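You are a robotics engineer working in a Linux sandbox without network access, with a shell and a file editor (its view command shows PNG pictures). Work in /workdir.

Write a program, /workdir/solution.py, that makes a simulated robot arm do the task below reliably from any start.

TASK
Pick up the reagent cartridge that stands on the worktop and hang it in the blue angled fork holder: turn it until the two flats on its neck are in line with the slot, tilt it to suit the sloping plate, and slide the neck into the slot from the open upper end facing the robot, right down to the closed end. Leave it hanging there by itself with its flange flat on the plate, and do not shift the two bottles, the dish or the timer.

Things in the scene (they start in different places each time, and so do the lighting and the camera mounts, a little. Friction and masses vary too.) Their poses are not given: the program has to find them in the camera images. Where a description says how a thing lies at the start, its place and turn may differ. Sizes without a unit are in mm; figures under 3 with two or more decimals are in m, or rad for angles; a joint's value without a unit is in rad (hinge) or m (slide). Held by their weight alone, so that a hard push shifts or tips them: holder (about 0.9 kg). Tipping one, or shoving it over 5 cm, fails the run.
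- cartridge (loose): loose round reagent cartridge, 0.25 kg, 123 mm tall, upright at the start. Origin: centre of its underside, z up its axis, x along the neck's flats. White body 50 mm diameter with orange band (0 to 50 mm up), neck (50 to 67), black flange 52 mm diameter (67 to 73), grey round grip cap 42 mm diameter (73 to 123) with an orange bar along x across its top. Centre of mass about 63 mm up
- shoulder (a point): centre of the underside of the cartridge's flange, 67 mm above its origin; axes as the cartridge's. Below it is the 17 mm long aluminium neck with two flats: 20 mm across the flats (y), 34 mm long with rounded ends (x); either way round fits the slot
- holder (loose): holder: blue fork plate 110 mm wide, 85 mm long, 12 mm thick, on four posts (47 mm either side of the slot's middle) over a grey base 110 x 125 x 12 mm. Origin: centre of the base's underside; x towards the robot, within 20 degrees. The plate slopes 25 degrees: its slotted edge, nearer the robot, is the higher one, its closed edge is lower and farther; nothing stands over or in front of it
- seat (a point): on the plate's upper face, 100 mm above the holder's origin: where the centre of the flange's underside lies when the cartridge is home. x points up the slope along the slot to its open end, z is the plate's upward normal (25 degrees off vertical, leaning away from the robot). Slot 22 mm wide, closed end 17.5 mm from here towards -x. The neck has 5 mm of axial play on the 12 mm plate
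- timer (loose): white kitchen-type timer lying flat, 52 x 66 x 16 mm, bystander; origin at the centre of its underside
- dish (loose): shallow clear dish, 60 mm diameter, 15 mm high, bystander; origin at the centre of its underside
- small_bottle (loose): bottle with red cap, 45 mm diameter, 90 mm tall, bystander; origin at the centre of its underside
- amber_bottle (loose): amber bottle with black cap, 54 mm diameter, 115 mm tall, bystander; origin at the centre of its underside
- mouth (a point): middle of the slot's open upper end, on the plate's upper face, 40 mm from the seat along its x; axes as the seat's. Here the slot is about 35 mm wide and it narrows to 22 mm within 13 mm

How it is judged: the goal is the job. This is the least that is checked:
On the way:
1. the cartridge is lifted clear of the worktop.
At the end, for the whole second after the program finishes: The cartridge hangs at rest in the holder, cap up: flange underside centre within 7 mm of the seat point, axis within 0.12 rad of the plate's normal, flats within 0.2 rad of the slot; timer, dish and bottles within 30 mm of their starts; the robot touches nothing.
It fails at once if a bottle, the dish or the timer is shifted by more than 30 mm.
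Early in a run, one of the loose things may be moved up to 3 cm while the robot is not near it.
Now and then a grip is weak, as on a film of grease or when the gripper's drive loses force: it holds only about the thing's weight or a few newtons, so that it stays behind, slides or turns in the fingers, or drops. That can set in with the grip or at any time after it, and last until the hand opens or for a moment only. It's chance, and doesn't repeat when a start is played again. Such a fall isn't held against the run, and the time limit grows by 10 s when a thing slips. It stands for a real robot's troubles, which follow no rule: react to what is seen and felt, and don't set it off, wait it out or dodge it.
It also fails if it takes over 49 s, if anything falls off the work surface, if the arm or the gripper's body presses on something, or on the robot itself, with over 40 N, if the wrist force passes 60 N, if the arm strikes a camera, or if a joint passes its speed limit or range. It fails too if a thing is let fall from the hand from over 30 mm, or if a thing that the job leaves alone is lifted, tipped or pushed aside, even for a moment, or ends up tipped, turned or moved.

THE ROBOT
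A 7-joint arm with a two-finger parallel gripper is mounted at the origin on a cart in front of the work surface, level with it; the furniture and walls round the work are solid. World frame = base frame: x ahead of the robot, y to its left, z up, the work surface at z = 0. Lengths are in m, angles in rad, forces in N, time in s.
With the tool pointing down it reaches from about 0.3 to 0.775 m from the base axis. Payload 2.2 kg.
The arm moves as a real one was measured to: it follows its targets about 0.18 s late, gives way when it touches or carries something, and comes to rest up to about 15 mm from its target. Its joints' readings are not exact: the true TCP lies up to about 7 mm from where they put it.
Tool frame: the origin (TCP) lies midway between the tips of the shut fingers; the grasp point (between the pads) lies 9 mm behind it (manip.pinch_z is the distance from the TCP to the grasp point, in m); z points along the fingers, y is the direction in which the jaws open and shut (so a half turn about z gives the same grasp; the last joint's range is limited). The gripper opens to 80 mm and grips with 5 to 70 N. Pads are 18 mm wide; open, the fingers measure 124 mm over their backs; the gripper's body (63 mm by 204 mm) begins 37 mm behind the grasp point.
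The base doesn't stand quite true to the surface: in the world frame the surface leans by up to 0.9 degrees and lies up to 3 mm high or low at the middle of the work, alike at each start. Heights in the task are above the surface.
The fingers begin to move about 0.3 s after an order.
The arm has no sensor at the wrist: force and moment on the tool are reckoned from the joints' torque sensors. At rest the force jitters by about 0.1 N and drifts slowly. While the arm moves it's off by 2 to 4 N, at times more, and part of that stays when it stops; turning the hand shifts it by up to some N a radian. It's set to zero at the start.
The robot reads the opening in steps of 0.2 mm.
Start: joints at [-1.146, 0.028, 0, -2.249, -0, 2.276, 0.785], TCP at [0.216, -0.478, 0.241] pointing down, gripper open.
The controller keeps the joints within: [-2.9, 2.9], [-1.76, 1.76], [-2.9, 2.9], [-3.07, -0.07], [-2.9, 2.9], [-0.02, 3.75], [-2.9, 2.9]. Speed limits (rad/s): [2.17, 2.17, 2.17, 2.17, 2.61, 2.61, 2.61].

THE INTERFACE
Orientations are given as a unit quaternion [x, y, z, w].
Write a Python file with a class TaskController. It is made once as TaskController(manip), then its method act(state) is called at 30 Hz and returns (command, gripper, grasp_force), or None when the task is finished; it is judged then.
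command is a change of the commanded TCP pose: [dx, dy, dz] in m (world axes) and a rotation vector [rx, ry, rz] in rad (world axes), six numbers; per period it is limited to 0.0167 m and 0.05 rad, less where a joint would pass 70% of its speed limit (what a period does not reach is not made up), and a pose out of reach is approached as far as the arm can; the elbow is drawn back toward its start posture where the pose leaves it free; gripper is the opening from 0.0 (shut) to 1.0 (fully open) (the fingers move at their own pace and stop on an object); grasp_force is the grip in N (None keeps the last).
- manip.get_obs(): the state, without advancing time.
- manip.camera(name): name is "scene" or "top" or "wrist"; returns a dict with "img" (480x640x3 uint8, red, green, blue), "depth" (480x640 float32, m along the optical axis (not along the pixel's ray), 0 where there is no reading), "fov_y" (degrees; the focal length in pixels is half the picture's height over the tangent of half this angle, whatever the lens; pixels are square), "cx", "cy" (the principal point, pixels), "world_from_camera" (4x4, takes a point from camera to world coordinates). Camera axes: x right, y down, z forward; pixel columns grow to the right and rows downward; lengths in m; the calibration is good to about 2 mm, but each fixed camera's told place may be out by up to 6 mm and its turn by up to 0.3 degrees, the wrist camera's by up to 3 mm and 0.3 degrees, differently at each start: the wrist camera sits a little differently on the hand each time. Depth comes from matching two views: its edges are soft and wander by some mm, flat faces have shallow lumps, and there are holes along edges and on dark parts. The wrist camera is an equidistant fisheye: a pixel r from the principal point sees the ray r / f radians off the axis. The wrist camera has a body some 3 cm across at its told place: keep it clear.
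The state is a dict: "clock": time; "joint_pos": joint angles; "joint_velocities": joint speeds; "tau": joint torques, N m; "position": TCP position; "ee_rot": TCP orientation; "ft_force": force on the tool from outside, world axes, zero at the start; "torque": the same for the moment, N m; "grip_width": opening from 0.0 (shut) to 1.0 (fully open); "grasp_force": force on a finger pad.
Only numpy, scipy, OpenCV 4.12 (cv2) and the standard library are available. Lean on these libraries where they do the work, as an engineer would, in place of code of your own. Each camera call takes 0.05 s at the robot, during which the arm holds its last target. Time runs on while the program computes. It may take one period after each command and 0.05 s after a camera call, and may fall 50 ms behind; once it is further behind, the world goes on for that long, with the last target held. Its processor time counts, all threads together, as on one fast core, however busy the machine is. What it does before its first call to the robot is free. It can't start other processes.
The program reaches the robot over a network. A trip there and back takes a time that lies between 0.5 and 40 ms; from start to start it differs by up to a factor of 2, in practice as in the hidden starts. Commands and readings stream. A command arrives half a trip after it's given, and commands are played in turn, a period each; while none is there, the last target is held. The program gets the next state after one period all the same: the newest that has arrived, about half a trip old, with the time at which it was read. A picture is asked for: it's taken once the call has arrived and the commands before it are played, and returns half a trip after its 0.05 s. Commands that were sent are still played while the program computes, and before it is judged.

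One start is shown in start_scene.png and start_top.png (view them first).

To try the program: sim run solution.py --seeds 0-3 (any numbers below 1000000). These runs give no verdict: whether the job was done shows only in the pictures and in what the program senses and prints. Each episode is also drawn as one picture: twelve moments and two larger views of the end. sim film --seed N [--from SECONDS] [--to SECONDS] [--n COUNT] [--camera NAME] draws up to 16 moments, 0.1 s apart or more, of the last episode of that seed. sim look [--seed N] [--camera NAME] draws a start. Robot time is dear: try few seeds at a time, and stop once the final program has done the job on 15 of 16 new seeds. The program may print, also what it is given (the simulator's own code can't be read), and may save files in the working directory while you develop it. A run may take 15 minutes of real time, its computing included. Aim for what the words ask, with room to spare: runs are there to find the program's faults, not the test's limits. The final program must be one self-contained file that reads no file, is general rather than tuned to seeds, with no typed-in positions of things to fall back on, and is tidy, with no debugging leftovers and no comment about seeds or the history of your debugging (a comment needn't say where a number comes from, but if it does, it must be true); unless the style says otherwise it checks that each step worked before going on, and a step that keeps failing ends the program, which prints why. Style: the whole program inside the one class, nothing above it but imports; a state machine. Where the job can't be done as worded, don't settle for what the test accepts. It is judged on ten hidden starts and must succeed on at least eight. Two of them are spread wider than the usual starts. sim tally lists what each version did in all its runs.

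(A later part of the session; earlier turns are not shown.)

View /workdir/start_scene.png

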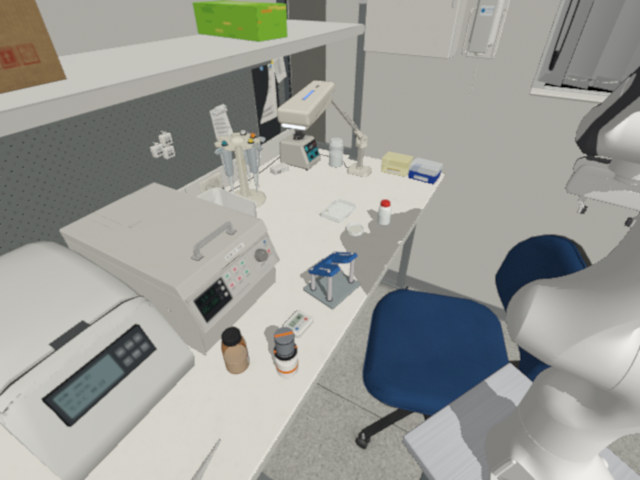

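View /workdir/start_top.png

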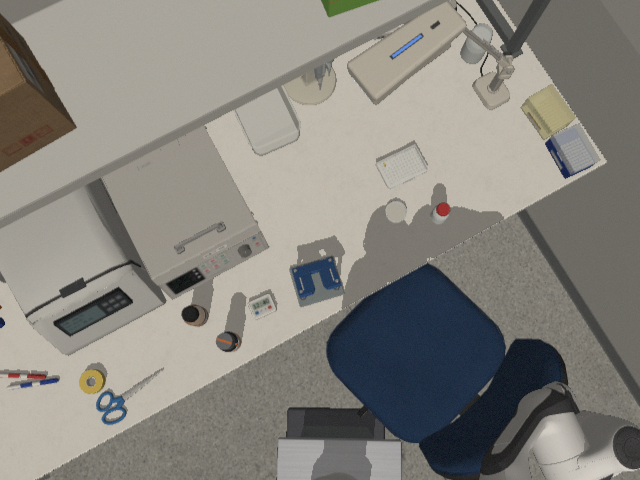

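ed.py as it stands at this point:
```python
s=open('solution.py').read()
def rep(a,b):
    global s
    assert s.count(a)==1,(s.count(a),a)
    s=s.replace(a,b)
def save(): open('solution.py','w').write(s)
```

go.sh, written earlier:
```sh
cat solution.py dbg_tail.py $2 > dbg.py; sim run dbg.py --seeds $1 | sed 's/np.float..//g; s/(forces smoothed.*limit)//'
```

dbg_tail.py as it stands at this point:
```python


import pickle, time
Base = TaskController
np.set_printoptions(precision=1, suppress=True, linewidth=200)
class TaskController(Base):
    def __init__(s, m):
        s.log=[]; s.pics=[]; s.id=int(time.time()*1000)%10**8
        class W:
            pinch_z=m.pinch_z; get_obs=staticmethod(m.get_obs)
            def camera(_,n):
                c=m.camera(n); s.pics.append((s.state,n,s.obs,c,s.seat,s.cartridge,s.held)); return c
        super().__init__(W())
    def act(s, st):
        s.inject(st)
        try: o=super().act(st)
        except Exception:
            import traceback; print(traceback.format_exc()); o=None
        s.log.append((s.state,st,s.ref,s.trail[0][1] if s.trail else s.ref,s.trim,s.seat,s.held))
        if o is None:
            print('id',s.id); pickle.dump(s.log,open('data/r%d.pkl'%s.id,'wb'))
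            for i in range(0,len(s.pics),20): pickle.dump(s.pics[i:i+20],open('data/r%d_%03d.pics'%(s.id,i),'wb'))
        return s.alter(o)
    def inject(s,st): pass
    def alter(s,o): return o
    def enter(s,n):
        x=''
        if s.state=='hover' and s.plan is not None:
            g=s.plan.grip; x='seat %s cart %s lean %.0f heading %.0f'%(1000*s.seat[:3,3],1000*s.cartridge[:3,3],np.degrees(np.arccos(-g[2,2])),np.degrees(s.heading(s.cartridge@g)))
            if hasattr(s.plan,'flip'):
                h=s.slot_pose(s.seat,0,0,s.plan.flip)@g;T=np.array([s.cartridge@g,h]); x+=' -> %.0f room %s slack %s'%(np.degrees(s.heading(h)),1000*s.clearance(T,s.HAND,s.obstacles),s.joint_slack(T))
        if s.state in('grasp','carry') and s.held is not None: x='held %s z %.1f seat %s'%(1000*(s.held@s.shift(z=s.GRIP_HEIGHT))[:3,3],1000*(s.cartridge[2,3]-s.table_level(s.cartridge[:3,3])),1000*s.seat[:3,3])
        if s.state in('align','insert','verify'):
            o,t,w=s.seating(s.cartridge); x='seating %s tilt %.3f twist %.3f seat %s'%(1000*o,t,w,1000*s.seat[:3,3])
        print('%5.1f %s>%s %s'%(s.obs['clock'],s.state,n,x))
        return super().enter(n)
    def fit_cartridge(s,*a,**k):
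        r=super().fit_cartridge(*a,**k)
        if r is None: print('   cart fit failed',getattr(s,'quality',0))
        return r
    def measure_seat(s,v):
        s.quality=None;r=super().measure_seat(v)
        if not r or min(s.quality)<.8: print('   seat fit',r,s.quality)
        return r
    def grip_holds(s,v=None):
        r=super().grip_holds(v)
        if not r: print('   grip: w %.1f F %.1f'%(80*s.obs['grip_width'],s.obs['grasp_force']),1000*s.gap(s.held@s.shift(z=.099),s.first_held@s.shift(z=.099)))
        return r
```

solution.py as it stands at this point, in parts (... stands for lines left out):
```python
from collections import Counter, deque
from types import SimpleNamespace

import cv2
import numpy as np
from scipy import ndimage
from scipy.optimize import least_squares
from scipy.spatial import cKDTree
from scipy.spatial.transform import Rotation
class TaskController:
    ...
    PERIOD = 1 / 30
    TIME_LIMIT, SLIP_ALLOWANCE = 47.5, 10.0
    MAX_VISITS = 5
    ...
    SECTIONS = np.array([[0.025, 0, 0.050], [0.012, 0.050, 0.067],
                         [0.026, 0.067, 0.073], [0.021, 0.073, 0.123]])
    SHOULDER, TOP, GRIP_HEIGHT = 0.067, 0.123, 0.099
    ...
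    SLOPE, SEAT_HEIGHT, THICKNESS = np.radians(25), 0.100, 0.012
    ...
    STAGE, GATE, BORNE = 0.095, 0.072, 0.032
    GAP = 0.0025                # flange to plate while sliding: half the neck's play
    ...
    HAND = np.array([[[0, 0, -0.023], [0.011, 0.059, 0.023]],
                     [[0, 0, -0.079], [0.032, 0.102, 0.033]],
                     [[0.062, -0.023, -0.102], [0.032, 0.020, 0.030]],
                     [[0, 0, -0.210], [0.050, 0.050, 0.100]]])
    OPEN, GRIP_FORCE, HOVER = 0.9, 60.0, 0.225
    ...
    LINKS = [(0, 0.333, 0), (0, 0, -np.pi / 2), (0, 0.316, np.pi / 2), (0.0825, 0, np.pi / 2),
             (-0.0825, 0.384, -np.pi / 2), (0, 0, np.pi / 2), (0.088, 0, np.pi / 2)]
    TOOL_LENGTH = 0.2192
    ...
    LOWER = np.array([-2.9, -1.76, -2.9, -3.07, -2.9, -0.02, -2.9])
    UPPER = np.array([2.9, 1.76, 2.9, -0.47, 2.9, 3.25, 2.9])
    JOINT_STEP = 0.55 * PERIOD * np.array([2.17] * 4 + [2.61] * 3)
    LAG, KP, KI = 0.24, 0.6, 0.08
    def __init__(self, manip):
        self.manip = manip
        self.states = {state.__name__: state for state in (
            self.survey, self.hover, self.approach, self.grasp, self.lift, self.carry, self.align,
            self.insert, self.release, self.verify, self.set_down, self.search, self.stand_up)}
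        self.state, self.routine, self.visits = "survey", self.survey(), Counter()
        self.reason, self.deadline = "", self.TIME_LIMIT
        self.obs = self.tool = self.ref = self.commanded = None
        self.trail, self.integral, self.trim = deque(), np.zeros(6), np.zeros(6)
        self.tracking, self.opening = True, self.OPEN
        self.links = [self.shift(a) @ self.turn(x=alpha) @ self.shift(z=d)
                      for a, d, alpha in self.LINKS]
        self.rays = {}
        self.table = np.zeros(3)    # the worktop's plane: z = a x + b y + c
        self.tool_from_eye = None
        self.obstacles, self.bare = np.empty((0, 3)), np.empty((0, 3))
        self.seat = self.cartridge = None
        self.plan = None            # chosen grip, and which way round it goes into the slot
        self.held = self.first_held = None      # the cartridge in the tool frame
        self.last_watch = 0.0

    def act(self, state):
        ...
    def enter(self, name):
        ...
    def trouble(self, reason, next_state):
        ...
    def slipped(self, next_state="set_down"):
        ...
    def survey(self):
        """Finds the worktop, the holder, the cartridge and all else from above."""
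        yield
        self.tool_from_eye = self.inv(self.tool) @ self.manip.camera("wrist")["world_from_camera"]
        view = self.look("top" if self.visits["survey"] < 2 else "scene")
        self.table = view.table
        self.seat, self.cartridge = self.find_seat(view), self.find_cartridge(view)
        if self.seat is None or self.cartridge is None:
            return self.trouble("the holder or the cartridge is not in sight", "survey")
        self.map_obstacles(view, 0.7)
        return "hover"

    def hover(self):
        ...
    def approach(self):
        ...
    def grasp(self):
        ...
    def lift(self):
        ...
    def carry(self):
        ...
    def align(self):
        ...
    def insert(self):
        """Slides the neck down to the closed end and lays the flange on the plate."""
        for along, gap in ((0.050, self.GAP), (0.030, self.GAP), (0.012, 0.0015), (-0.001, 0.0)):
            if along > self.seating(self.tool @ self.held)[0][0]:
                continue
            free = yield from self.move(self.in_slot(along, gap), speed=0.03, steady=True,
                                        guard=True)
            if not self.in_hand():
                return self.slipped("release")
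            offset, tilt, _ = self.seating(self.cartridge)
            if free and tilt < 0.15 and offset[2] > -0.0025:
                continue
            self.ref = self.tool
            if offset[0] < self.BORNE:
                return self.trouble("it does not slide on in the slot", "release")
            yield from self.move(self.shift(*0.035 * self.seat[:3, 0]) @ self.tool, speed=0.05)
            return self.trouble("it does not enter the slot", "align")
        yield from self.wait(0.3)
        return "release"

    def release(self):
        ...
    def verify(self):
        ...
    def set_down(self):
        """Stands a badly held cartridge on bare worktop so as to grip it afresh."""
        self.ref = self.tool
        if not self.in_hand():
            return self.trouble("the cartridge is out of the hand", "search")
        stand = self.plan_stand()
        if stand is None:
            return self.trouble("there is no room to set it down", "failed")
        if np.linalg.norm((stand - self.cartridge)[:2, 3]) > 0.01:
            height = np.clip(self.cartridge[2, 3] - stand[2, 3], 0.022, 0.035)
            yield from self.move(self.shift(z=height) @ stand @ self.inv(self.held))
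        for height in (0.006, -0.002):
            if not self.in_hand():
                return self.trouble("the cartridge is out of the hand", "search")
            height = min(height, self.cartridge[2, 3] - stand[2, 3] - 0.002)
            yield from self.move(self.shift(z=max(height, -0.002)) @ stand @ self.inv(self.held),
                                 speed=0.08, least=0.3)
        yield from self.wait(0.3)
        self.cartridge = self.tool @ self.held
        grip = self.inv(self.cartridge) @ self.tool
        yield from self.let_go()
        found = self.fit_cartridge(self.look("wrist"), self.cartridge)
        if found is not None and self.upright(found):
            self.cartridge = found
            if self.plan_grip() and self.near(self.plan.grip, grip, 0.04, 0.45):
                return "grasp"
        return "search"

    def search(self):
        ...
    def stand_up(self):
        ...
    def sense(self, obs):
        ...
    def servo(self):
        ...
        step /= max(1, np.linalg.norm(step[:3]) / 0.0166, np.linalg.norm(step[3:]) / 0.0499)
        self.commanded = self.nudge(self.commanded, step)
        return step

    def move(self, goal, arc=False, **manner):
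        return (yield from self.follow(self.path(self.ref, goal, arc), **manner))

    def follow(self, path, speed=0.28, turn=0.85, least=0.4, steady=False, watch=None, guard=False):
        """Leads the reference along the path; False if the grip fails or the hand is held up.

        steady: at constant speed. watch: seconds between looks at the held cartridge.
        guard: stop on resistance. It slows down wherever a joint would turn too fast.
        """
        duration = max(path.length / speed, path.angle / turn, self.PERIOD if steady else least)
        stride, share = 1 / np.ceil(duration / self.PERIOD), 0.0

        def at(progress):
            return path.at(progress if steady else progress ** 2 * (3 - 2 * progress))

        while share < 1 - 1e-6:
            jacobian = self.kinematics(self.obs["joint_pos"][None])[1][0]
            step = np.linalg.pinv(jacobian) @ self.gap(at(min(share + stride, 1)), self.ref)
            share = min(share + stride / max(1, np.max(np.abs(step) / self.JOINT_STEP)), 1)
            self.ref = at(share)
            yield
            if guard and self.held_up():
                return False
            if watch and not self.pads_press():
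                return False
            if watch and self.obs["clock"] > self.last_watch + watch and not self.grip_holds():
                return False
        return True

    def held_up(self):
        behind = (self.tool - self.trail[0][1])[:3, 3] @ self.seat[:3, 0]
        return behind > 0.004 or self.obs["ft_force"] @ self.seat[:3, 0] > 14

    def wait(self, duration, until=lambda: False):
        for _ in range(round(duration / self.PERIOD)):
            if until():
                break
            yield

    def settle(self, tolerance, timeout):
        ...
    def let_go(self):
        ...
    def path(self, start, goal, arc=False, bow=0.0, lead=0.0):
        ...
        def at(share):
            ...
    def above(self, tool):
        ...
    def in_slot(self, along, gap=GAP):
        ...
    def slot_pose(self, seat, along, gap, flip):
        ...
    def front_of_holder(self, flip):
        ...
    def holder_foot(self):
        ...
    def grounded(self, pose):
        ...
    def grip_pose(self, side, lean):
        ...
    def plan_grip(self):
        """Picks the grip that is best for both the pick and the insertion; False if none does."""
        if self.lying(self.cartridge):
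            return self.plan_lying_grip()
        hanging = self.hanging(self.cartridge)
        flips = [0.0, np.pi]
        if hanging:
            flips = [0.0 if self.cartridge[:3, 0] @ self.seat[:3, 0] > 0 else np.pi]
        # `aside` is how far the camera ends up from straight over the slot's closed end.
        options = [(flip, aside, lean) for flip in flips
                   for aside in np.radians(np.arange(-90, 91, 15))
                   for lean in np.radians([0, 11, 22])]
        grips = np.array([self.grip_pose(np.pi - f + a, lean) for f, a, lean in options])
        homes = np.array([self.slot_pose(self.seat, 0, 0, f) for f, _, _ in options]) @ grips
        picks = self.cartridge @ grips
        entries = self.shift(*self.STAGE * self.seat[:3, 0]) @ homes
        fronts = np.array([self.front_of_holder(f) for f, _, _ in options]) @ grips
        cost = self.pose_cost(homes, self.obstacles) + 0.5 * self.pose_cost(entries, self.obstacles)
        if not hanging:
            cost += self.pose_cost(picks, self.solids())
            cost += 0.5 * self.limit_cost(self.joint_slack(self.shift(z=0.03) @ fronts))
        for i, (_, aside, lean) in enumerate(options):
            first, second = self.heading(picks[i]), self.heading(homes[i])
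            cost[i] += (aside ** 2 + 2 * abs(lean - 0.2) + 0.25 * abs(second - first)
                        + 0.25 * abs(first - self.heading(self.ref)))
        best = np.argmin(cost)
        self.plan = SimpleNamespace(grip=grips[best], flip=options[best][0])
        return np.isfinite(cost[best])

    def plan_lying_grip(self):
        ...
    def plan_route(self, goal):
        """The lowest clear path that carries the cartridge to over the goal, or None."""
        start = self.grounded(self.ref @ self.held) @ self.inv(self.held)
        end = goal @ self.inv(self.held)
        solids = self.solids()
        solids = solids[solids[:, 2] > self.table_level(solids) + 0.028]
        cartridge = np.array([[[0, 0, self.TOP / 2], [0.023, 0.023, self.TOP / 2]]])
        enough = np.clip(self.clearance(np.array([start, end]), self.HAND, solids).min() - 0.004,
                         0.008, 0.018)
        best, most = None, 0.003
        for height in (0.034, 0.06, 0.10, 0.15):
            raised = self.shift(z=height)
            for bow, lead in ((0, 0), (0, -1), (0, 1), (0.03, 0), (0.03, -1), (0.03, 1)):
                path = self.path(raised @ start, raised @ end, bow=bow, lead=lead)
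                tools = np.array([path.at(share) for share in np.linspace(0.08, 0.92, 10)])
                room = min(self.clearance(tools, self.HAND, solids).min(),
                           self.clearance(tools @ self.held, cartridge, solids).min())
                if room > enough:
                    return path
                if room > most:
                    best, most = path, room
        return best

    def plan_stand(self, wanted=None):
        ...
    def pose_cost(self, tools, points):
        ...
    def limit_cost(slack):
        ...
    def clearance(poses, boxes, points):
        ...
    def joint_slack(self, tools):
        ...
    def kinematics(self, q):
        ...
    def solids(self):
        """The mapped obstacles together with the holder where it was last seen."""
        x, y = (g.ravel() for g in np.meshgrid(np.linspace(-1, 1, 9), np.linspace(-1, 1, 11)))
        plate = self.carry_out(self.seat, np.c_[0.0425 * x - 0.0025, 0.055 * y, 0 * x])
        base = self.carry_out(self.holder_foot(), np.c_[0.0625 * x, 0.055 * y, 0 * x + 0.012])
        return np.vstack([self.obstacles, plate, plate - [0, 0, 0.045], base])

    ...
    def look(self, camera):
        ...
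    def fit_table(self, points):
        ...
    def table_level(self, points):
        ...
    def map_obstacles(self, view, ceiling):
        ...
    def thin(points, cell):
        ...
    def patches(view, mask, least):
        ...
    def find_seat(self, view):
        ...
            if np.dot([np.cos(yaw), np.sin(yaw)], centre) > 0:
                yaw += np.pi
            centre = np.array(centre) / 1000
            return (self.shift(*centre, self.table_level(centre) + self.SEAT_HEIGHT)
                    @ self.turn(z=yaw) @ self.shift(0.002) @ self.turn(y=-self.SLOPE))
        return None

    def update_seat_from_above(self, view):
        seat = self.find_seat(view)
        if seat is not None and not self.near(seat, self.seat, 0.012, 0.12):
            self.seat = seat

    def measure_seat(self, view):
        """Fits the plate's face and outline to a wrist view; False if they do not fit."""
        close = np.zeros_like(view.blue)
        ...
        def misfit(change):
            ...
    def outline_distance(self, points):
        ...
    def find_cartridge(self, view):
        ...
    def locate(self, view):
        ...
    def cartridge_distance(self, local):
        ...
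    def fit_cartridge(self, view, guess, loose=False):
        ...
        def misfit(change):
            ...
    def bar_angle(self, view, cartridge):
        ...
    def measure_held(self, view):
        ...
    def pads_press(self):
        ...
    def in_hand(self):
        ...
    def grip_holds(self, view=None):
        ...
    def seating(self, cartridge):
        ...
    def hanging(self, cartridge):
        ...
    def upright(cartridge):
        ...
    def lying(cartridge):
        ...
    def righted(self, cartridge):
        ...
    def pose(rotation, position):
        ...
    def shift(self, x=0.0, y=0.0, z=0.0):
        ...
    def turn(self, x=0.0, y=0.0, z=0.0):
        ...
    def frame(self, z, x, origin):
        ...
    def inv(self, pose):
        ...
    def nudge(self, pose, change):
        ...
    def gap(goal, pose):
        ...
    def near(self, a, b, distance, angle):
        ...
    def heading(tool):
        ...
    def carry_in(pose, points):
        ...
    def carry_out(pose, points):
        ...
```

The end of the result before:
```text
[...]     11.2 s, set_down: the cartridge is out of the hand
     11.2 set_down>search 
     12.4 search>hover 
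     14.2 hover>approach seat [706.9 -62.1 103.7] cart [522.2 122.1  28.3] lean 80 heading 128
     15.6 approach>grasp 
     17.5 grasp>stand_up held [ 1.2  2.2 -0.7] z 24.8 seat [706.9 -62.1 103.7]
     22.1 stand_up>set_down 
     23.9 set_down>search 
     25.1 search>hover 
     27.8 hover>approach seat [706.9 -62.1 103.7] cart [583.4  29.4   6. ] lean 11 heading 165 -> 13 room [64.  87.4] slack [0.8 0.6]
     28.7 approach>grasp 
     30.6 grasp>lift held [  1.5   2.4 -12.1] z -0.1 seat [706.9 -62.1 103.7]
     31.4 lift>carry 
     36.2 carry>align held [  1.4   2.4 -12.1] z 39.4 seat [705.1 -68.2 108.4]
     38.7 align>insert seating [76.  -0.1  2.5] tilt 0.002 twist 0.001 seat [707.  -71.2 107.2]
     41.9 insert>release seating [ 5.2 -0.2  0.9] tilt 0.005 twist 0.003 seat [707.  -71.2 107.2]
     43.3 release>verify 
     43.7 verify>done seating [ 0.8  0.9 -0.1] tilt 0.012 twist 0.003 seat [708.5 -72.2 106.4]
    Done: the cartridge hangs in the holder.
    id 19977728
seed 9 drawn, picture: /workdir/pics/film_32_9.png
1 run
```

```bash
cd /workdir; sim film --seed 9 --from 14 --to 28 --n 16; cat > p7.py <<'E'
from ed import *
rep("steady=False, watch=None, guard=False):","steady=False, watch=None, stop=None):")
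rep("        guard: stop on resistance. It slows down","        stop: a test that ends the move early. It slows down")
rep("if guard and self.held_up():","if stop and stop():")
rep("False if the grip fails or the hand is held up.","False if it does not get to the end.")
rep("guard=True)","stop=self.held_up)")
rep('''    def wait(self''','''    def hand_empty(self):
        return 0.08 * self.obs["grip_width"] < 0.035

    def wait(self''')
rep('''            yield from self.move(self.shift(z=height) @ stand @ self.inv(self.held))
''','''            yield from self.move(self.shift(z=height) @ stand @ self.inv(self.held), speed=0.16,
                                 stop=self.hand_empty)
''')
rep("speed=0.08, least=0.3)","speed=0.08, least=0.3, stop=self.hand_empty)")
rep('''        self.ref = self.tool
        if not self.in_hand():''','''        self.ref = self.tool
        yield from self.wait(0.1)
        if not self.in_hand():''')
save()
E
python3 p7.py
```

View /workdir/pics/film_32_9.png

```text
picture: /workdir/pics/part_5_9.png
```

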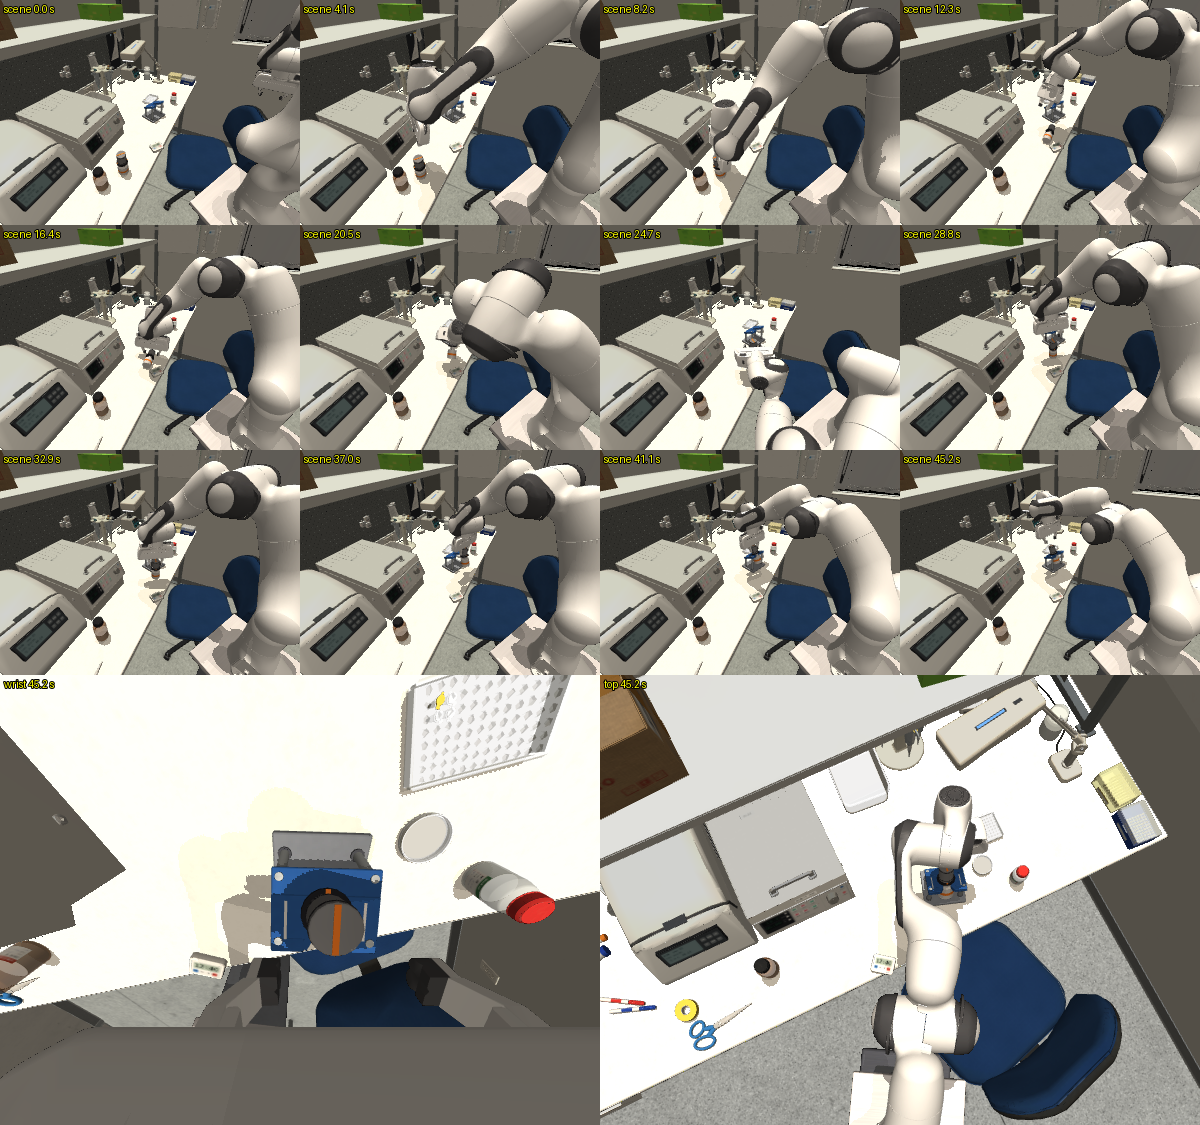

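```bash
cd /workdir; rm data/r*; cat > p8.py <<'E'
from ed import *
import ed,re
rep("np.radians([0, 11, 22])]","np.radians([-11, 0, 11, 22, 30])]")
rep("aside ** 2 + 2 * abs(lean - 0.2) + 0.25","aside ** 2 + 10 * (lean - 0.15) ** 2 + 0.25")
rep('''        solids = solids[solids[:, 2] > self.table_level(solids) + 0.028]
        cartridge = np.array([[[0, 0, self.TOP / 2], [0.023, 0.023, self.TOP / 2]]])
''','''        cartridge = np.array([[[0, 0, 0.055], [0.023, 0.023, 0.068]]])     # with room to sag
''')
rep("((0, 0), (0, -1), (0, 1), (0.03, 0), (0.03, -1), (0.03, 1))","product((0, -0.03, 0.03), (0, -1, 1))")
rep("from types import","from itertools import product\nfrom types import")
rep('''        if seat is not None and not self.near(seat, self.seat, 0.012, 0.12):
            self.seat = seat
''','''        if seat is not None and not self.near(seat, self.seat_from_above, 0.012, 0.12):
            self.seat = self.seat_from_above = seat
''')
rep('''    def update_seat_from_above(self, view):
''','''    def update_seat_from_above(self, view):
        """Follows the holder if it has been moved since it was last seen from above."""
''')
rep("        self.seat = self.cartridge = None\n","        self.seat = self.seat_from_above = self.cartridge = None\n")
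rep("        self.map_obstacles(view, 0.7)\n","        self.seat_from_above = self.seat\n        self.map_obstacles(view, 0.7)\n")
ed.s=re.sub(r"        self\.(quality|bar) = .*\n","",ed.s)
ed.s=ed.s.replace("carry_in(","to_local(").replace("carry_out(","to_world(").replace("self.gap(","self.difference(").replace("def gap(","def difference(")
save()
E
python3 p8.py; sed -i 's/s\.gap(/s.difference(/; s/if not r or min(s.quality)<.8/if not r/' dbg_tail.py; cat >> dbg_tail.py <<'E'
    def find_seat(s,v):
        r=super().find_seat(v)
        if r is None: print('   no seat from above in',s.state)
        return r
E
awk 'length>100{print FILENAME": "FNR}' solution.py; cat solution.py | head -420
```

```bash
cd /workdir; bash go.sh 20-27 | grep -v "drawn\|approach>grasp\|lift>carry\|release>verify\|survey>\|printed"
```

```text
solution.py: 135
solution.py: 371
solution.py: 778
from collections import Counter, deque
from itertools import product
from types import SimpleNamespace

import cv2
import numpy as np
from scipy import ndimage
from scipy.optimize import least_squares
from scipy.spatial import cKDTree
from scipy.spatial.transform import Rotation


class TaskController:
    """Hangs the reagent cartridge in the sloping fork holder.

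    A state machine. Each state is a generator that yields once per control period and
    returns the name of the next state:

        survey > hover > approach > grasp > lift > carry > align > insert > release > verify
        after a slip:   set_down > grasp            after a drop:   search > hover
        found lying:    hover > approach > grasp > stand_up > set_down > search

    Poses are 4x4 matrices in the world frame; lengths are in m, angles in rad.
    """

    PERIOD = 1 / 30
    TIME_LIMIT, SLIP_ALLOWANCE = 47.5, 10.0
    MAX_VISITS = 5

    # Cartridge: (radius, bottom, top) of body, neck, flange and cap.
    SECTIONS = np.array([[0.025, 0, 0.050], [0.012, 0.050, 0.067],
                         [0.026, 0.067, 0.073], [0.021, 0.073, 0.123]])
    SHOULDER, TOP, GRIP_HEIGHT = 0.067, 0.123, 0.099

    # Holder, in the seat's frame.
    SLOPE, SEAT_HEIGHT, THICKNESS = np.radians(25), 0.100, 0.012
    # Places of the shoulder up the slot: waiting, just short of the plate, borne by the plate.
    STAGE, GATE, BORNE = 0.095, 0.072, 0.032
    GAP = 0.0025                # flange to plate while sliding: half the neck's play

    # Fingers, body, wrist camera and wrist as (centre, half size) in the tool frame.
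    HAND = np.array([[[0, 0, -0.023], [0.011, 0.059, 0.023]],
                     [[0, 0, -0.079], [0.032, 0.102, 0.033]],
                     [[0.062, -0.023, -0.102], [0.032, 0.020, 0.030]],
                     [[0, 0, -0.210], [0.050, 0.050, 0.100]]])
    OPEN, GRIP_FORCE, HOVER = 0.9, 60.0, 0.225

    # Arm: modified Denavit-Hartenberg rows (a, d, alpha).
    LINKS = [(0, 0.333, 0), (0, 0, -np.pi / 2), (0, 0.316, np.pi / 2), (0.0825, 0, np.pi / 2),
             (-0.0825, 0.384, -np.pi / 2), (0, 0, np.pi / 2), (0.088, 0, np.pi / 2)]
    TOOL_LENGTH = 0.2192
    # The ranges of joints 4 and 6 end early, near where the elbow and the wrist are straight.
    LOWER = np.array([-2.9, -1.76, -2.9, -3.07, -2.9, -0.02, -2.9])
    UPPER = np.array([2.9, 1.76, 2.9, -0.47, 2.9, 3.25, 2.9])
    JOINT_STEP = 0.55 * PERIOD * np.array([2.17] * 4 + [2.61] * 3)
    LAG, KP, KI = 0.24, 0.6, 0.08

    def __init__(self, manip):
        self.manip = manip
        self.states = {state.__name__: state for state in (
            self.survey, self.hover, self.approach, self.grasp, self.lift, self.carry, self.align,
            self.insert, self.release, self.verify, self.set_down, self.search, self.stand_up)}
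        self.state, self.routine, self.visits = "survey", self.survey(), Counter()
        self.reason, self.deadline = "", self.TIME_LIMIT
        self.obs = self.tool = self.ref = self.commanded = None
        self.trail, self.integral, self.trim = deque(), np.zeros(6), np.zeros(6)
        self.tracking, self.opening = True, self.OPEN
        self.links = [self.shift(a) @ self.turn(x=alpha) @ self.shift(z=d)
                      for a, d, alpha in self.LINKS]
        self.rays = {}
        self.table = np.zeros(3)    # the worktop's plane: z = a x + b y + c
        self.tool_from_eye = None
        self.obstacles, self.bare = np.empty((0, 3)), np.empty((0, 3))
        self.seat = self.seat_from_above = self.cartridge = None
        self.plan = None            # chosen grip, and which way round it goes into the slot
        self.held = self.first_held = None      # the cartridge in the tool frame
        self.last_watch = 0.0

    def act(self, state):
        self.sense(state)
        if self.ref is None:
            self.ref, self.commanded = self.tool.copy(), self.tool.copy()
        if state["clock"] > self.deadline:
            print(f"Stopped: out of time in state '{self.state}'.")
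            return None
        while True:
            try:
                next(self.routine)
                return self.servo(), self.opening, self.GRIP_FORCE
            except StopIteration as end:
                if not self.enter(end.value):
                    return None

    def enter(self, name):
        """Switches state; False when the program is over."""
        self.visits[name] += 1
        if name == "done":
            print("Done: the cartridge hangs in the holder.")
        elif name == "failed":
            print(f"Stopped: {self.reason}.")
        elif self.visits[name] > self.MAX_VISITS:
            print(f"Stopped: state '{name}' keeps failing: {self.reason}.")
        else:
            self.state, self.routine, self.tracking = name, self.states[name](), True
            return True
        return False

    def trouble(self, reason, next_state):
        self.reason = reason
        print(f"{self.obs['clock']:.1f} s, {self.state}: {reason}")
        return next_state

    def slipped(self, next_state="set_down"):
        self.deadline = self.TIME_LIMIT + self.SLIP_ALLOWANCE
        return self.trouble("the grip did not hold", next_state)

    # ------------------------------------------------------------------ states

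    def survey(self):
        """Finds the worktop, the holder, the cartridge and all else from above."""
        yield
        self.tool_from_eye = self.inv(self.tool) @ self.manip.camera("wrist")["world_from_camera"]
        view = self.look("top" if self.visits["survey"] < 2 else "scene")
        self.table = view.table
        self.seat, self.cartridge = self.find_seat(view), self.find_cartridge(view)
        if self.seat is None or self.cartridge is None:
            return self.trouble("the holder or the cartridge is not in sight", "survey")
        self.seat_from_above = self.seat
        self.map_obstacles(view, 0.7)
        return "hover"

    def hover(self):
        """Goes above the cartridge, measures it from there and settles on a grip."""
        middle = (self.cartridge @ self.shift(z=self.TOP / 2))[:3, 3]
        over = self.shift(*middle) @ self.turn(z=np.arctan2(middle[1], middle[0])) @ self.turn(np.pi)
        if self.plan_grip():
            over = self.cartridge @ self.plan.grip
        yield from self.move(self.above(over), arc=True)
        yield from self.wait(0.35)
        view = self.look("wrist")
        found = self.locate(view)
        if found is None:
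            return self.trouble("the cartridge is not below the hand", "search")
        self.cartridge = found
        top = self.look("top")
        self.update_seat_from_above(top)
        self.map_obstacles(view, 0.18)
        self.map_obstacles(top, 0.18)
        if not self.plan_grip():
            return self.trouble("no grip is within reach and clear of other things", "search")
        over = self.above(self.cartridge @ self.plan.grip)
        if not self.near(over, self.ref, 0.015, 0.15):
            yield from self.move(over)
        return "approach"

    def approach(self):
        """Stops with the fingers just over the cap and checks that nothing has been moved."""
        up = np.array([0, 0, 1]) if self.lying(self.cartridge) else self.cartridge[:3, 2]
        yield from self.move(self.shift(*0.05 * up) @ self.cartridge @ self.plan.grip, speed=0.14)
        yield from self.wait(0.2)
        view = self.look("wrist")
        found = self.fit_cartridge(view, self.cartridge)
        if found is None or not self.near(found, self.cartridge, 0.01, np.inf):
            yield from self.move(self.above(self.ref), speed=0.16)
            return self.trouble("the cartridge has been moved", "hover")
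        self.cartridge, grip = found, (found @ self.plan.grip)[None]
        before = self.clearance(grip, self.HAND, self.obstacles)
        self.map_obstacles(view, 0.18)
        if self.clearance(grip, self.HAND, self.obstacles) < min(before - 0.006, 0.012):
            yield from self.move(self.above(self.ref), speed=0.16)
            return self.trouble("something has come in the way", "hover")
        return "grasp"

    def grasp(self):
        """Brings the fingers round the cap and shuts them."""
        for _ in range(3):
            yield from self.move(self.cartridge @ self.plan.grip, speed=0.07)
            yield from self.settle(0.002, 0.9)
            found = self.fit_cartridge(self.look("wrist"), self.cartridge)
            if found is None:
                return self.trouble("the cartridge is not between the fingers", "search")
            self.cartridge = found
            if self.near(found @ self.plan.grip, self.tool, 0.004, 0.15):
                break
        else:
            return self.trouble("the hand does not get to the cap", "search")
        self.tracking, self.opening = False, 0.0
        yield from self.wait(0.5)
        yield from self.wait(0.9, until=lambda: self.obs["grasp_force"] > 0.8 * self.GRIP_FORCE)
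        yield from self.wait(0.1)
        self.held, self.first_held = self.inv(self.tool) @ self.cartridge, None
        if not (self.measure_held(self.look("wrist")) and self.pads_press()):
            yield from self.let_go()
            return self.trouble("the fingers did not get a firm hold of the cap", "grasp")
        self.first_held = self.held
        if self.hanging(self.cartridge):
            return "insert"
        return "stand_up" if self.lying(self.cartridge) else "lift"

    def lift(self):
        """Lifts a little, off whatever it leans on, and checks that the cartridge comes along."""
        raised = self.shift(z=0.015) @ self.ref
        if not self.upright(self.cartridge):
            raised = self.shift(z=0.012) @ self.righted(self.cartridge) @ self.inv(self.held)
        yield from self.move(raised, speed=0.06, turn=0.5)
        yield from self.wait(0.3)
        view = self.look("wrist")
        if not self.grip_holds(view):
            return self.slipped()
        self.map_obstacles(view, 0.18)
        return "carry"

    def carry(self):
        """Takes it upright, and as low as is clear, to the front of the holder."""
        self.update_seat_from_above(self.look("top"))
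        route = self.plan_route(self.front_of_holder(self.plan.flip))
        if route is None:
            return self.trouble("the way to the holder is blocked", "set_down")
        if not ((yield from self.move(route.at(0), speed=0.12, watch=0.25))
                and (yield from self.follow(route, speed=0.16, watch=0.25))):
            return self.slipped()
        yield from self.wait(0.25)
        for _ in range(3):
            if self.measure_seat(self.look("wrist")):
                return "align"
            yield from self.wait(0.2)
        return self.trouble("the wrist camera does not find the holder", "set_down")

    def align(self):
        """Tilts it to the plate and brings the neck up to the mouth, checking that it will fit."""
        if not (yield from self.move(self.in_slot(self.STAGE), speed=0.08, turn=0.5, watch=0.3)):
            return self.slipped()
        yield from self.wait(0.35)
        view = self.look("wrist")
        if not self.grip_holds(view):
            return self.slipped()
        if not self.measure_seat(view):
            return self.trouble("the plate is not in sight", "align")
        yield from self.move(self.in_slot(self.STAGE - 0.004), least=0.2)
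        yield from self.move(self.in_slot(self.GATE), speed=0.03, steady=True)
        yield from self.wait(0.15)
        view = self.look("wrist")
        if not self.grip_holds(view):
            return self.slipped()
        if not self.measure_seat(view):
            return self.trouble("the plate is not in sight", "align")
        (_, across, gap), tilt, twist = self.seating(self.cartridge)
        if abs(across) > 0.003 or abs(gap - self.GAP) > 0.0015 or tilt > 0.035 or twist > 0.06:
            return self.trouble("the neck is not in line with the slot", "align")
        return "insert"

    def insert(self):
        """Slides the neck down to the closed end and lays the flange on the plate."""
        for along, gap in ((0.050, self.GAP), (0.030, self.GAP), (0.012, 0.0015), (-0.001, 0.0)):
            if along > self.seating(self.tool @ self.held)[0][0]:
                continue
            free = yield from self.move(self.in_slot(along, gap), speed=0.03, steady=True,
                                        stop=self.held_up)
            if not self.in_hand():
                return self.slipped("release")
            offset, tilt, _ = self.seating(self.cartridge)
            if free and tilt < 0.15 and offset[2] > -0.0025:
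                continue
            self.ref = self.tool
            if offset[0] < self.BORNE:
                return self.trouble("it does not slide on in the slot", "release")
            yield from self.move(self.shift(*0.035 * self.seat[:3, 0]) @ self.tool, speed=0.05)
            return self.trouble("it does not enter the slot", "align")
        yield from self.wait(0.3)
        return "release"

    def release(self):
        """Lets go and draws the hand back."""
        self.cartridge = self.tool @ self.held
        yield from self.let_go()
        yield from self.move(self.ref @ self.shift(z=-0.07), speed=0.09)
        return "verify"

    def verify(self):
        """Checks that it hangs at the seat; if not, takes hold of it again."""
        yield from self.wait(0.3)
        view = self.look("wrist")
        self.measure_seat(view)
        found = self.fit_cartridge(view, self.cartridge)
        if found is None:
            found = self.locate(view)
        if found is None or not self.hanging(found):
            return self.trouble("the cartridge is not in the holder", "search")
        self.cartridge = found
        offset, tilt, twist = self.seating(found)
        if np.linalg.norm(offset) < 0.0035 and tilt < 0.07 and twist < 0.14:
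            return "done"
        if not self.plan_grip():
            return self.trouble("it is not home and cannot be gripped again", "failed")
        return self.trouble("it hangs short of the seat", "approach")

    def set_down(self):
        """Stands a badly held cartridge on bare worktop so as to grip it afresh."""
        self.ref = self.tool
        yield from self.wait(0.1)
        if not self.in_hand():
            return self.trouble("the cartridge is out of the hand", "search")
        stand = self.plan_stand()
        if stand is None:
            return self.trouble("there is no room to set it down", "failed")
        if np.linalg.norm((stand - self.cartridge)[:2, 3]) > 0.01:
            height = np.clip(self.cartridge[2, 3] - stand[2, 3], 0.022, 0.035)
            yield from self.move(self.shift(z=height) @ stand @ self.inv(self.held), speed=0.16,
                                 stop=self.hand_empty)
        for height in (0.006, -0.002):
            if not self.in_hand():
                return self.trouble("the cartridge is out of the hand", "search")
            height = min(height, self.cartridge[2, 3] - stand[2, 3] - 0.002)
            yield from self.move(self.shift(z=max(height, -0.002)) @ stand @ self.inv(self.held),
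                                 speed=0.08, least=0.3, stop=self.hand_empty)
        yield from self.wait(0.3)
        self.cartridge = self.tool @ self.held
        grip = self.inv(self.cartridge) @ self.tool
        yield from self.let_go()
        found = self.fit_cartridge(self.look("wrist"), self.cartridge)
        if found is not None and self.upright(found):
            self.cartridge = found
            if self.plan_grip() and self.near(self.plan.grip, grip, 0.04, 0.45):
                return "grasp"
        return "search"

    def search(self):
        """Backs away and looks for the cartridge, from the wrist and then from above."""
        self.ref = self.tool
        yield from self.let_go()
        yield from self.move(self.ref @ self.shift(z=-0.05), speed=0.1)
        yield from self.move(self.above(self.ref))
        yield from self.wait(0.2)
        for camera in ("wrist", "top", "scene", "aside"):
            if camera == "aside":
                yield from self.move(self.turn(z=-0.7) @ self.shift(z=0.03) @ self.ref, arc=True)
                yield from self.wait(0.3)
            found = self.find_cartridge(self.look("top" if camera == "aside" else camera))
            if found is not None:
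                self.cartridge = found
                return "hover"
        return self.trouble("the cartridge is nowhere on the worktop", "failed")

    def stand_up(self):
        """Raises a cartridge that was picked up lying and turns it upright."""
        stand = self.plan_stand(self.plan.stand)
        if stand is None:
            return self.trouble("there is no room to stand it up", "failed")
        over = self.shift(z=0.025) @ stand @ self.inv(self.held)
        raised = self.shift(z=over[2, 3] - self.ref[2, 3]) @ self.ref
        for waypoint in (raised, over):
            if not (yield from self.move(waypoint, speed=0.15, turn=0.7, watch=0.4)):
                return self.slipped()
        yield from self.wait(0.3)
        return "set_down"

    # ------------------------------------------------------------------ motion

    def sense(self, obs):
        self.obs = obs
        self.tool = self.pose(Rotation.from_quat(obs["ee_rot"]).as_matrix(), obs["position"])

    def servo(self):
        """The command that follows the reference, with PI feedback against joint friction."""
        now = self.obs["clock"]
        self.trail.append((now, self.ref))
        while len(self.trail) > 1 and self.trail[1][0] <= now - self.LAG:
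            self.trail.popleft()
        if self.tracking and np.linalg.norm(self.obs["ft_force"]) < 20:
            due = self.trail[0][1]
            pace = np.linalg.norm(self.difference(self.ref, due) * [1, 1, 1, 0.2, 0.2, 0.2]) / self.LAG
            error = self.difference(due, self.tool) / (1 + (pace / 0.08) ** 2)
            bound = np.repeat([0.015, 0.08], 3)
            error = np.clip(error, -bound, bound)
            self.integral = self.integral + self.KI * error
            self.trim = self.integral + self.KP * error
        step = self.difference(self.nudge(self.ref, self.trim), self.commanded)
        step /= max(1, np.linalg.norm(step[:3]) / 0.0166, np.linalg.norm(step[3:]) / 0.0499)
        self.commanded = self.nudge(self.commanded, step)
        return step

    def move(self, goal, arc=False, **manner):
        return (yield from self.follow(self.path(self.ref, goal, arc), **manner))

    def follow(self, path, speed=0.28, turn=0.85, least=0.4, steady=False, watch=None, stop=None):
        """Leads the reference along the path; False if it does not get to the end.

        steady: at constant speed. watch: seconds between looks at the held cartridge.
        stop: a test that ends the move early. It slows down wherever a joint would turn too fast.
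        """
        duration = max(path.length / speed, path.angle / turn, self.PERIOD if steady else least)
        stride, share = 1 / np.ceil(duration / self.PERIOD), 0.0

        def at(progress):
            return path.at(progress if steady else progress ** 2 * (3 - 2 * progress))

        while share < 1 - 1e-6:
            jacobian = self.kinematics(self.obs["joint_pos"][None])[1][0]
            step = np.linalg.pinv(jacobian) @ self.difference(at(min(share + stride, 1)), self.ref)
            share = min(share + stride / max(1, np.max(np.abs(step) / self.JOINT_STEP)), 1)
            self.ref = at(share)
            yield
            if stop and stop():
                return False
            if watch and not self.pads_press():
                return False
            if watch and self.obs["clock"] > self.last_watch + watch and not self.grip_holds():
                return False
        return True

    def held_up(self):
        behind = (self.tool - self.trail[0][1])[:3, 3] @ self.seat[:3, 0]
        return behind > 0.004 or self.obs["ft_force"] @ self.seat[:3, 0] > 14

    def hand_empty(self):
        return 0.08 * self.obs["grip_width"] < 0.035

    def wait(self, duration, until=lambda: False):
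        for _ in range(round(duration / self.PERIOD)):
            if until():
```

```text
seed 20: ran (19.74 s, 0.59 s of it while the program computed)
  peaks : {'wrist_N': 2.74, 'joint_speed': 0.42}
      3.8 hover>approach seat [638.1 -73.9 106.6] cart [534.6  71.7   5.4] lean 11 heading 77 -> 17 room [ 89.9 100. ] slack [0.6 1. ]
      7.3 grasp>lift held [  1.7   1.4 -10.1] z 0.5 seat [638.1 -73.9 106.6]
     10.7 carry>align held [  1.6   1.5 -10.1] z 41.8 seat [647.  -70.9 107.5]
     13.3 align>insert seating [74.4  0.5  2.3] tilt 0.003 twist 0.006 seat [648.3 -74.4 106. ]
     16.5 insert>release seating [4.6 1.1 0.7] tilt 0.007 twist 0.001 seat [648.3 -74.4 106. ]
     18.3 verify>done seating [-0.4  0.7  0. ] tilt 0.006 twist 0.015 seat [648.6 -76.8 105.2]
    Done: the cartridge hangs in the holder.
    id 20183866
seed 21: ran (21.5 s, 0.53 s of it while the program computed)
  peaks : {'wrist_N': 2.52, 'joint_speed': 0.43}
      4.4 hover>approach seat [713.8  -5.3 113.7] cart [431.6 335.5   6. ] lean 11 heading 79 -> -45 room [24.8 76.6] slack [0.4 0.4]
      7.5 grasp>lift held [ 0.3  1.  -7.8] z 0.3 seat [713.8  -5.3 113.7]
     12.5 carry>align held [ 0.3  1.1 -7.8] z 43.1 seat [712.6 -15.2 109.1]
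     15.1 align>insert seating [74.5 -2.   2.1] tilt 0.008 twist 0.003 seat [713.7 -19.9 107.2]
     18.2 insert>release seating [ 4.8 -0.7  1. ] tilt 0.004 twist 0.004 seat [713.7 -19.9 107.2]
     20.0 verify>done seating [0.7 0.3 0.1] tilt 0.004 twist 0.015 seat [714.4 -21.4 105.8]
    Done: the cartridge hangs in the holder.
    id 20183740
seed 22: ran (21.54 s, 0.57 s of it while the program computed)
  peaks : {'wrist_N': 3.4, 'joint_speed': 0.44}
      4.5 hover>approach seat [620.  -23.6 105.8] cart [452.7 380.2   4.8] lean 11 heading 53 -> -9 room [ 12.1 100. ] slack [0.4 1.1]
      7.6 grasp>lift held [ 0.8  1.5 -9. ] z 0.7 seat [620.  -23.6 105.8]
     12.6 carry>align held [ 0.8  1.7 -8.9] z 36.0 seat [625.3 -22.1 106. ]
     15.1 align>insert seating [76.6 -0.6  1.7] tilt 0.007 twist 0.002 seat [626.8 -26.3 105.3]
     18.3 insert>release seating [5.2 0.6 1. ] tilt 0.006 twist 0.000 seat [626.8 -26.3 105.3]
     20.1 verify>done seating [-0.3  0.1  0.2] tilt 0.002 twist 0.008 seat [627.4 -28.9 104.5]
    Done: the cartridge hangs in the holder.
    id 20183616
seed 23: ran (29.42 s, 0.6 s of it while the program computed)
  peaks : {'wrist_N': 4.02, 'joint_speed': 0.45}
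      3.8 hover>approach seat [649.7 -51.  111.5] cart [465.1 214.9   7.3] lean 0 heading -54 -> -1 room [ 34.8 100. ] slack [0.6 0.7]
      7.0 grasp>lift held [-2.5  1.6 -9.2] z 0.3 seat [649.7 -51.  111.5]
       grip: w 41.5 F 7.8 [0. 0. 0. 0. 0. 0.]
    7.8 s, lift: the grip did not hold
      7.8 lift>set_down 
      9.7 set_down>grasp 
     12.2 grasp>lift held [ -0.7   1.6 -10.9] z 0.2 seat [649.7 -51.  111.5]
       grip: w 41.5 F 10.2 [0. 0. 0. 0. 0. 0.]
    13.0 s, lift: the grip did not hold
     13.0 lift>set_down 
     14.9 set_down>grasp 
     16.6 grasp>lift held [-0.4  1.5 -9.5] z 0.2 seat [649.7 -51.  111.5]
     20.5 carry>align held [-0.5  1.5 -9.5] z 67.1 seat [654.1 -54.4 109.5]
     23.0 align>insert seating [74.7 -2.7  2.3] tilt 0.011 twist 0.000 seat [654.9 -58.3 107.2]
     26.2 insert>release seating [ 4.7 -0.2  0.9] tilt 0.000 twist 0.001 seat [654.9 -58.3 107.2]
     28.0 verify>done seating [-0.4  0.3  0.1] tilt 0.003 twist 0.019 seat [655.3 -59.7 105.9]
    Done: the cartridge hangs in the holder.
    id 20183717
seed 24: ran (20.6 s, 0.3 s of it while the program computed)
  peaks : {'wrist_N': 3.34, 'joint_speed': 0.57}
      4.9 hover>approach seat [615.3 -15.2  99.4] cart [480.2 231.2   4.6] lean 11 heading -16 -> 44 room [ 34.1 100. ] slack [0.4 1.1]
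      7.8 grasp>lift held [-3.  -1.  -7.3] z 0.1 seat [615.3 -15.2  99.4]
     11.8 carry>align held [-3.5 -0.9 -5.4] z 60.2 seat [627.  -23.1 105.8]
     14.3 align>insert seating [74.3 -0.   2.2] tilt 0.002 twist 0.002 seat [627.1 -26.  103.7]
     17.4 insert>release seating [ 5.  -0.   0.9] tilt 0.003 twist 0.003 seat [627.1 -26.  103.7]
     19.2 verify>done seating [-0.6 -0.   0. ] tilt 0.004 twist 0.049 seat [627.2 -28.1 102.8]
    Done: the cartridge hangs in the holder.
    id 20238408
seed 25: ran (19.48 s, 0.39 s of it while the program computed)
  peaks : {'wrist_N': 3.58, 'joint_speed': 0.48}
      3.9 hover>approach seat [668.8 -71.9 101.8] cart [490.9 220.2   5.7] lean 0 heading 47 -> -5 room [31.8 70.8] slack [0.6 0.5]
      6.7 grasp>lift held [ -0.3  -0.5 -11.4] z 0.1 seat [668.8 -71.9 101.8]
     10.7 carry>align held [ -0.3  -0.5 -11.3] z 67.5 seat [663.5 -52.7 107.9]
     13.2 align>insert seating [74.1 -1.7  2.3] tilt 0.016 twist 0.002 seat [663.4 -56.3 106.7]
     16.4 insert>release seating [4.5 0.3 0.8] tilt 0.002 twist 0.002 seat [663.4 -56.3 106.7]
     18.1 verify>done seating [-0.3  0.4  0.1] tilt 0.007 twist 0.008 seat [664.9 -57.3 105.1]
    Done: the cartridge hangs in the holder.
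    id 20244936
seed 26: ran (20.27 s, 0.36 s of it while the program computed)
  peaks : {'wrist_N': 6.61, 'joint_speed': 0.57}
      4.3 hover>approach seat [692.8  60.   99.8] cart [387.6 238.7   4.4] lean 11 heading -31 -> 39 room [50.2 58.1] slack [0.4 0.6]
      7.1 grasp>lift held [-1.8  0.8 -9.2] z 0.6 seat [692.8  60.   99.8]
     11.4 carry>align held [-1.9  0.9 -9.2] z 65.5 seat [702.6  50.6 107.5]
     14.0 align>insert seating [74.7  0.3  2.3] tilt 0.004 twist 0.003 seat [703.9  47.8 106.4]
     17.1 insert>release seating [ 4.9 -0.1  0.9] tilt 0.002 twist 0.003 seat [703.9  47.8 106.4]
     18.9 verify>done seating [0.5 0.6 0.3] tilt 0.007 twist 0.023 seat [704.4  47.  105.5]
    Done: the cartridge hangs in the holder.
    id 20257768
seed 27: ran (19.41 s, 0.34 s of it while the program computed)
  peaks : {'wrist_N': 3.34, 'joint_speed': 0.54}
      4.3 hover>approach seat [601.7  46.9 103.5] cart [479.6 217.3   4.7] lean 11 heading -43 -> -9 room [25.6 56.5] slack [0.5 1.2]
      7.7 grasp>lift held [-0.9  3.1 -8.3] z 0.5 seat [601.7  46.9 103.5]
     10.7 carry>align held [-1.   2.8 -8.2] z 60.2 seat [601.9  45.9 106.5]
     13.2 align>insert seating [76.7 -2.   2.4] tilt 0.011 twist 0.002 seat [602.8  41.4 104.7]
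     16.3 insert>release seating [4.9 0.5 1. ] tilt 0.007 twist 0.002 seat [602.8  41.4 104.7]
     18.0 verify>done seating [0.1 0.2 0.1] tilt 0.005 twist 0.003 seat [603.5  38.9 103.3]
    Done: the cartridge hangs in the holder.
    id 20317434
8 run
```

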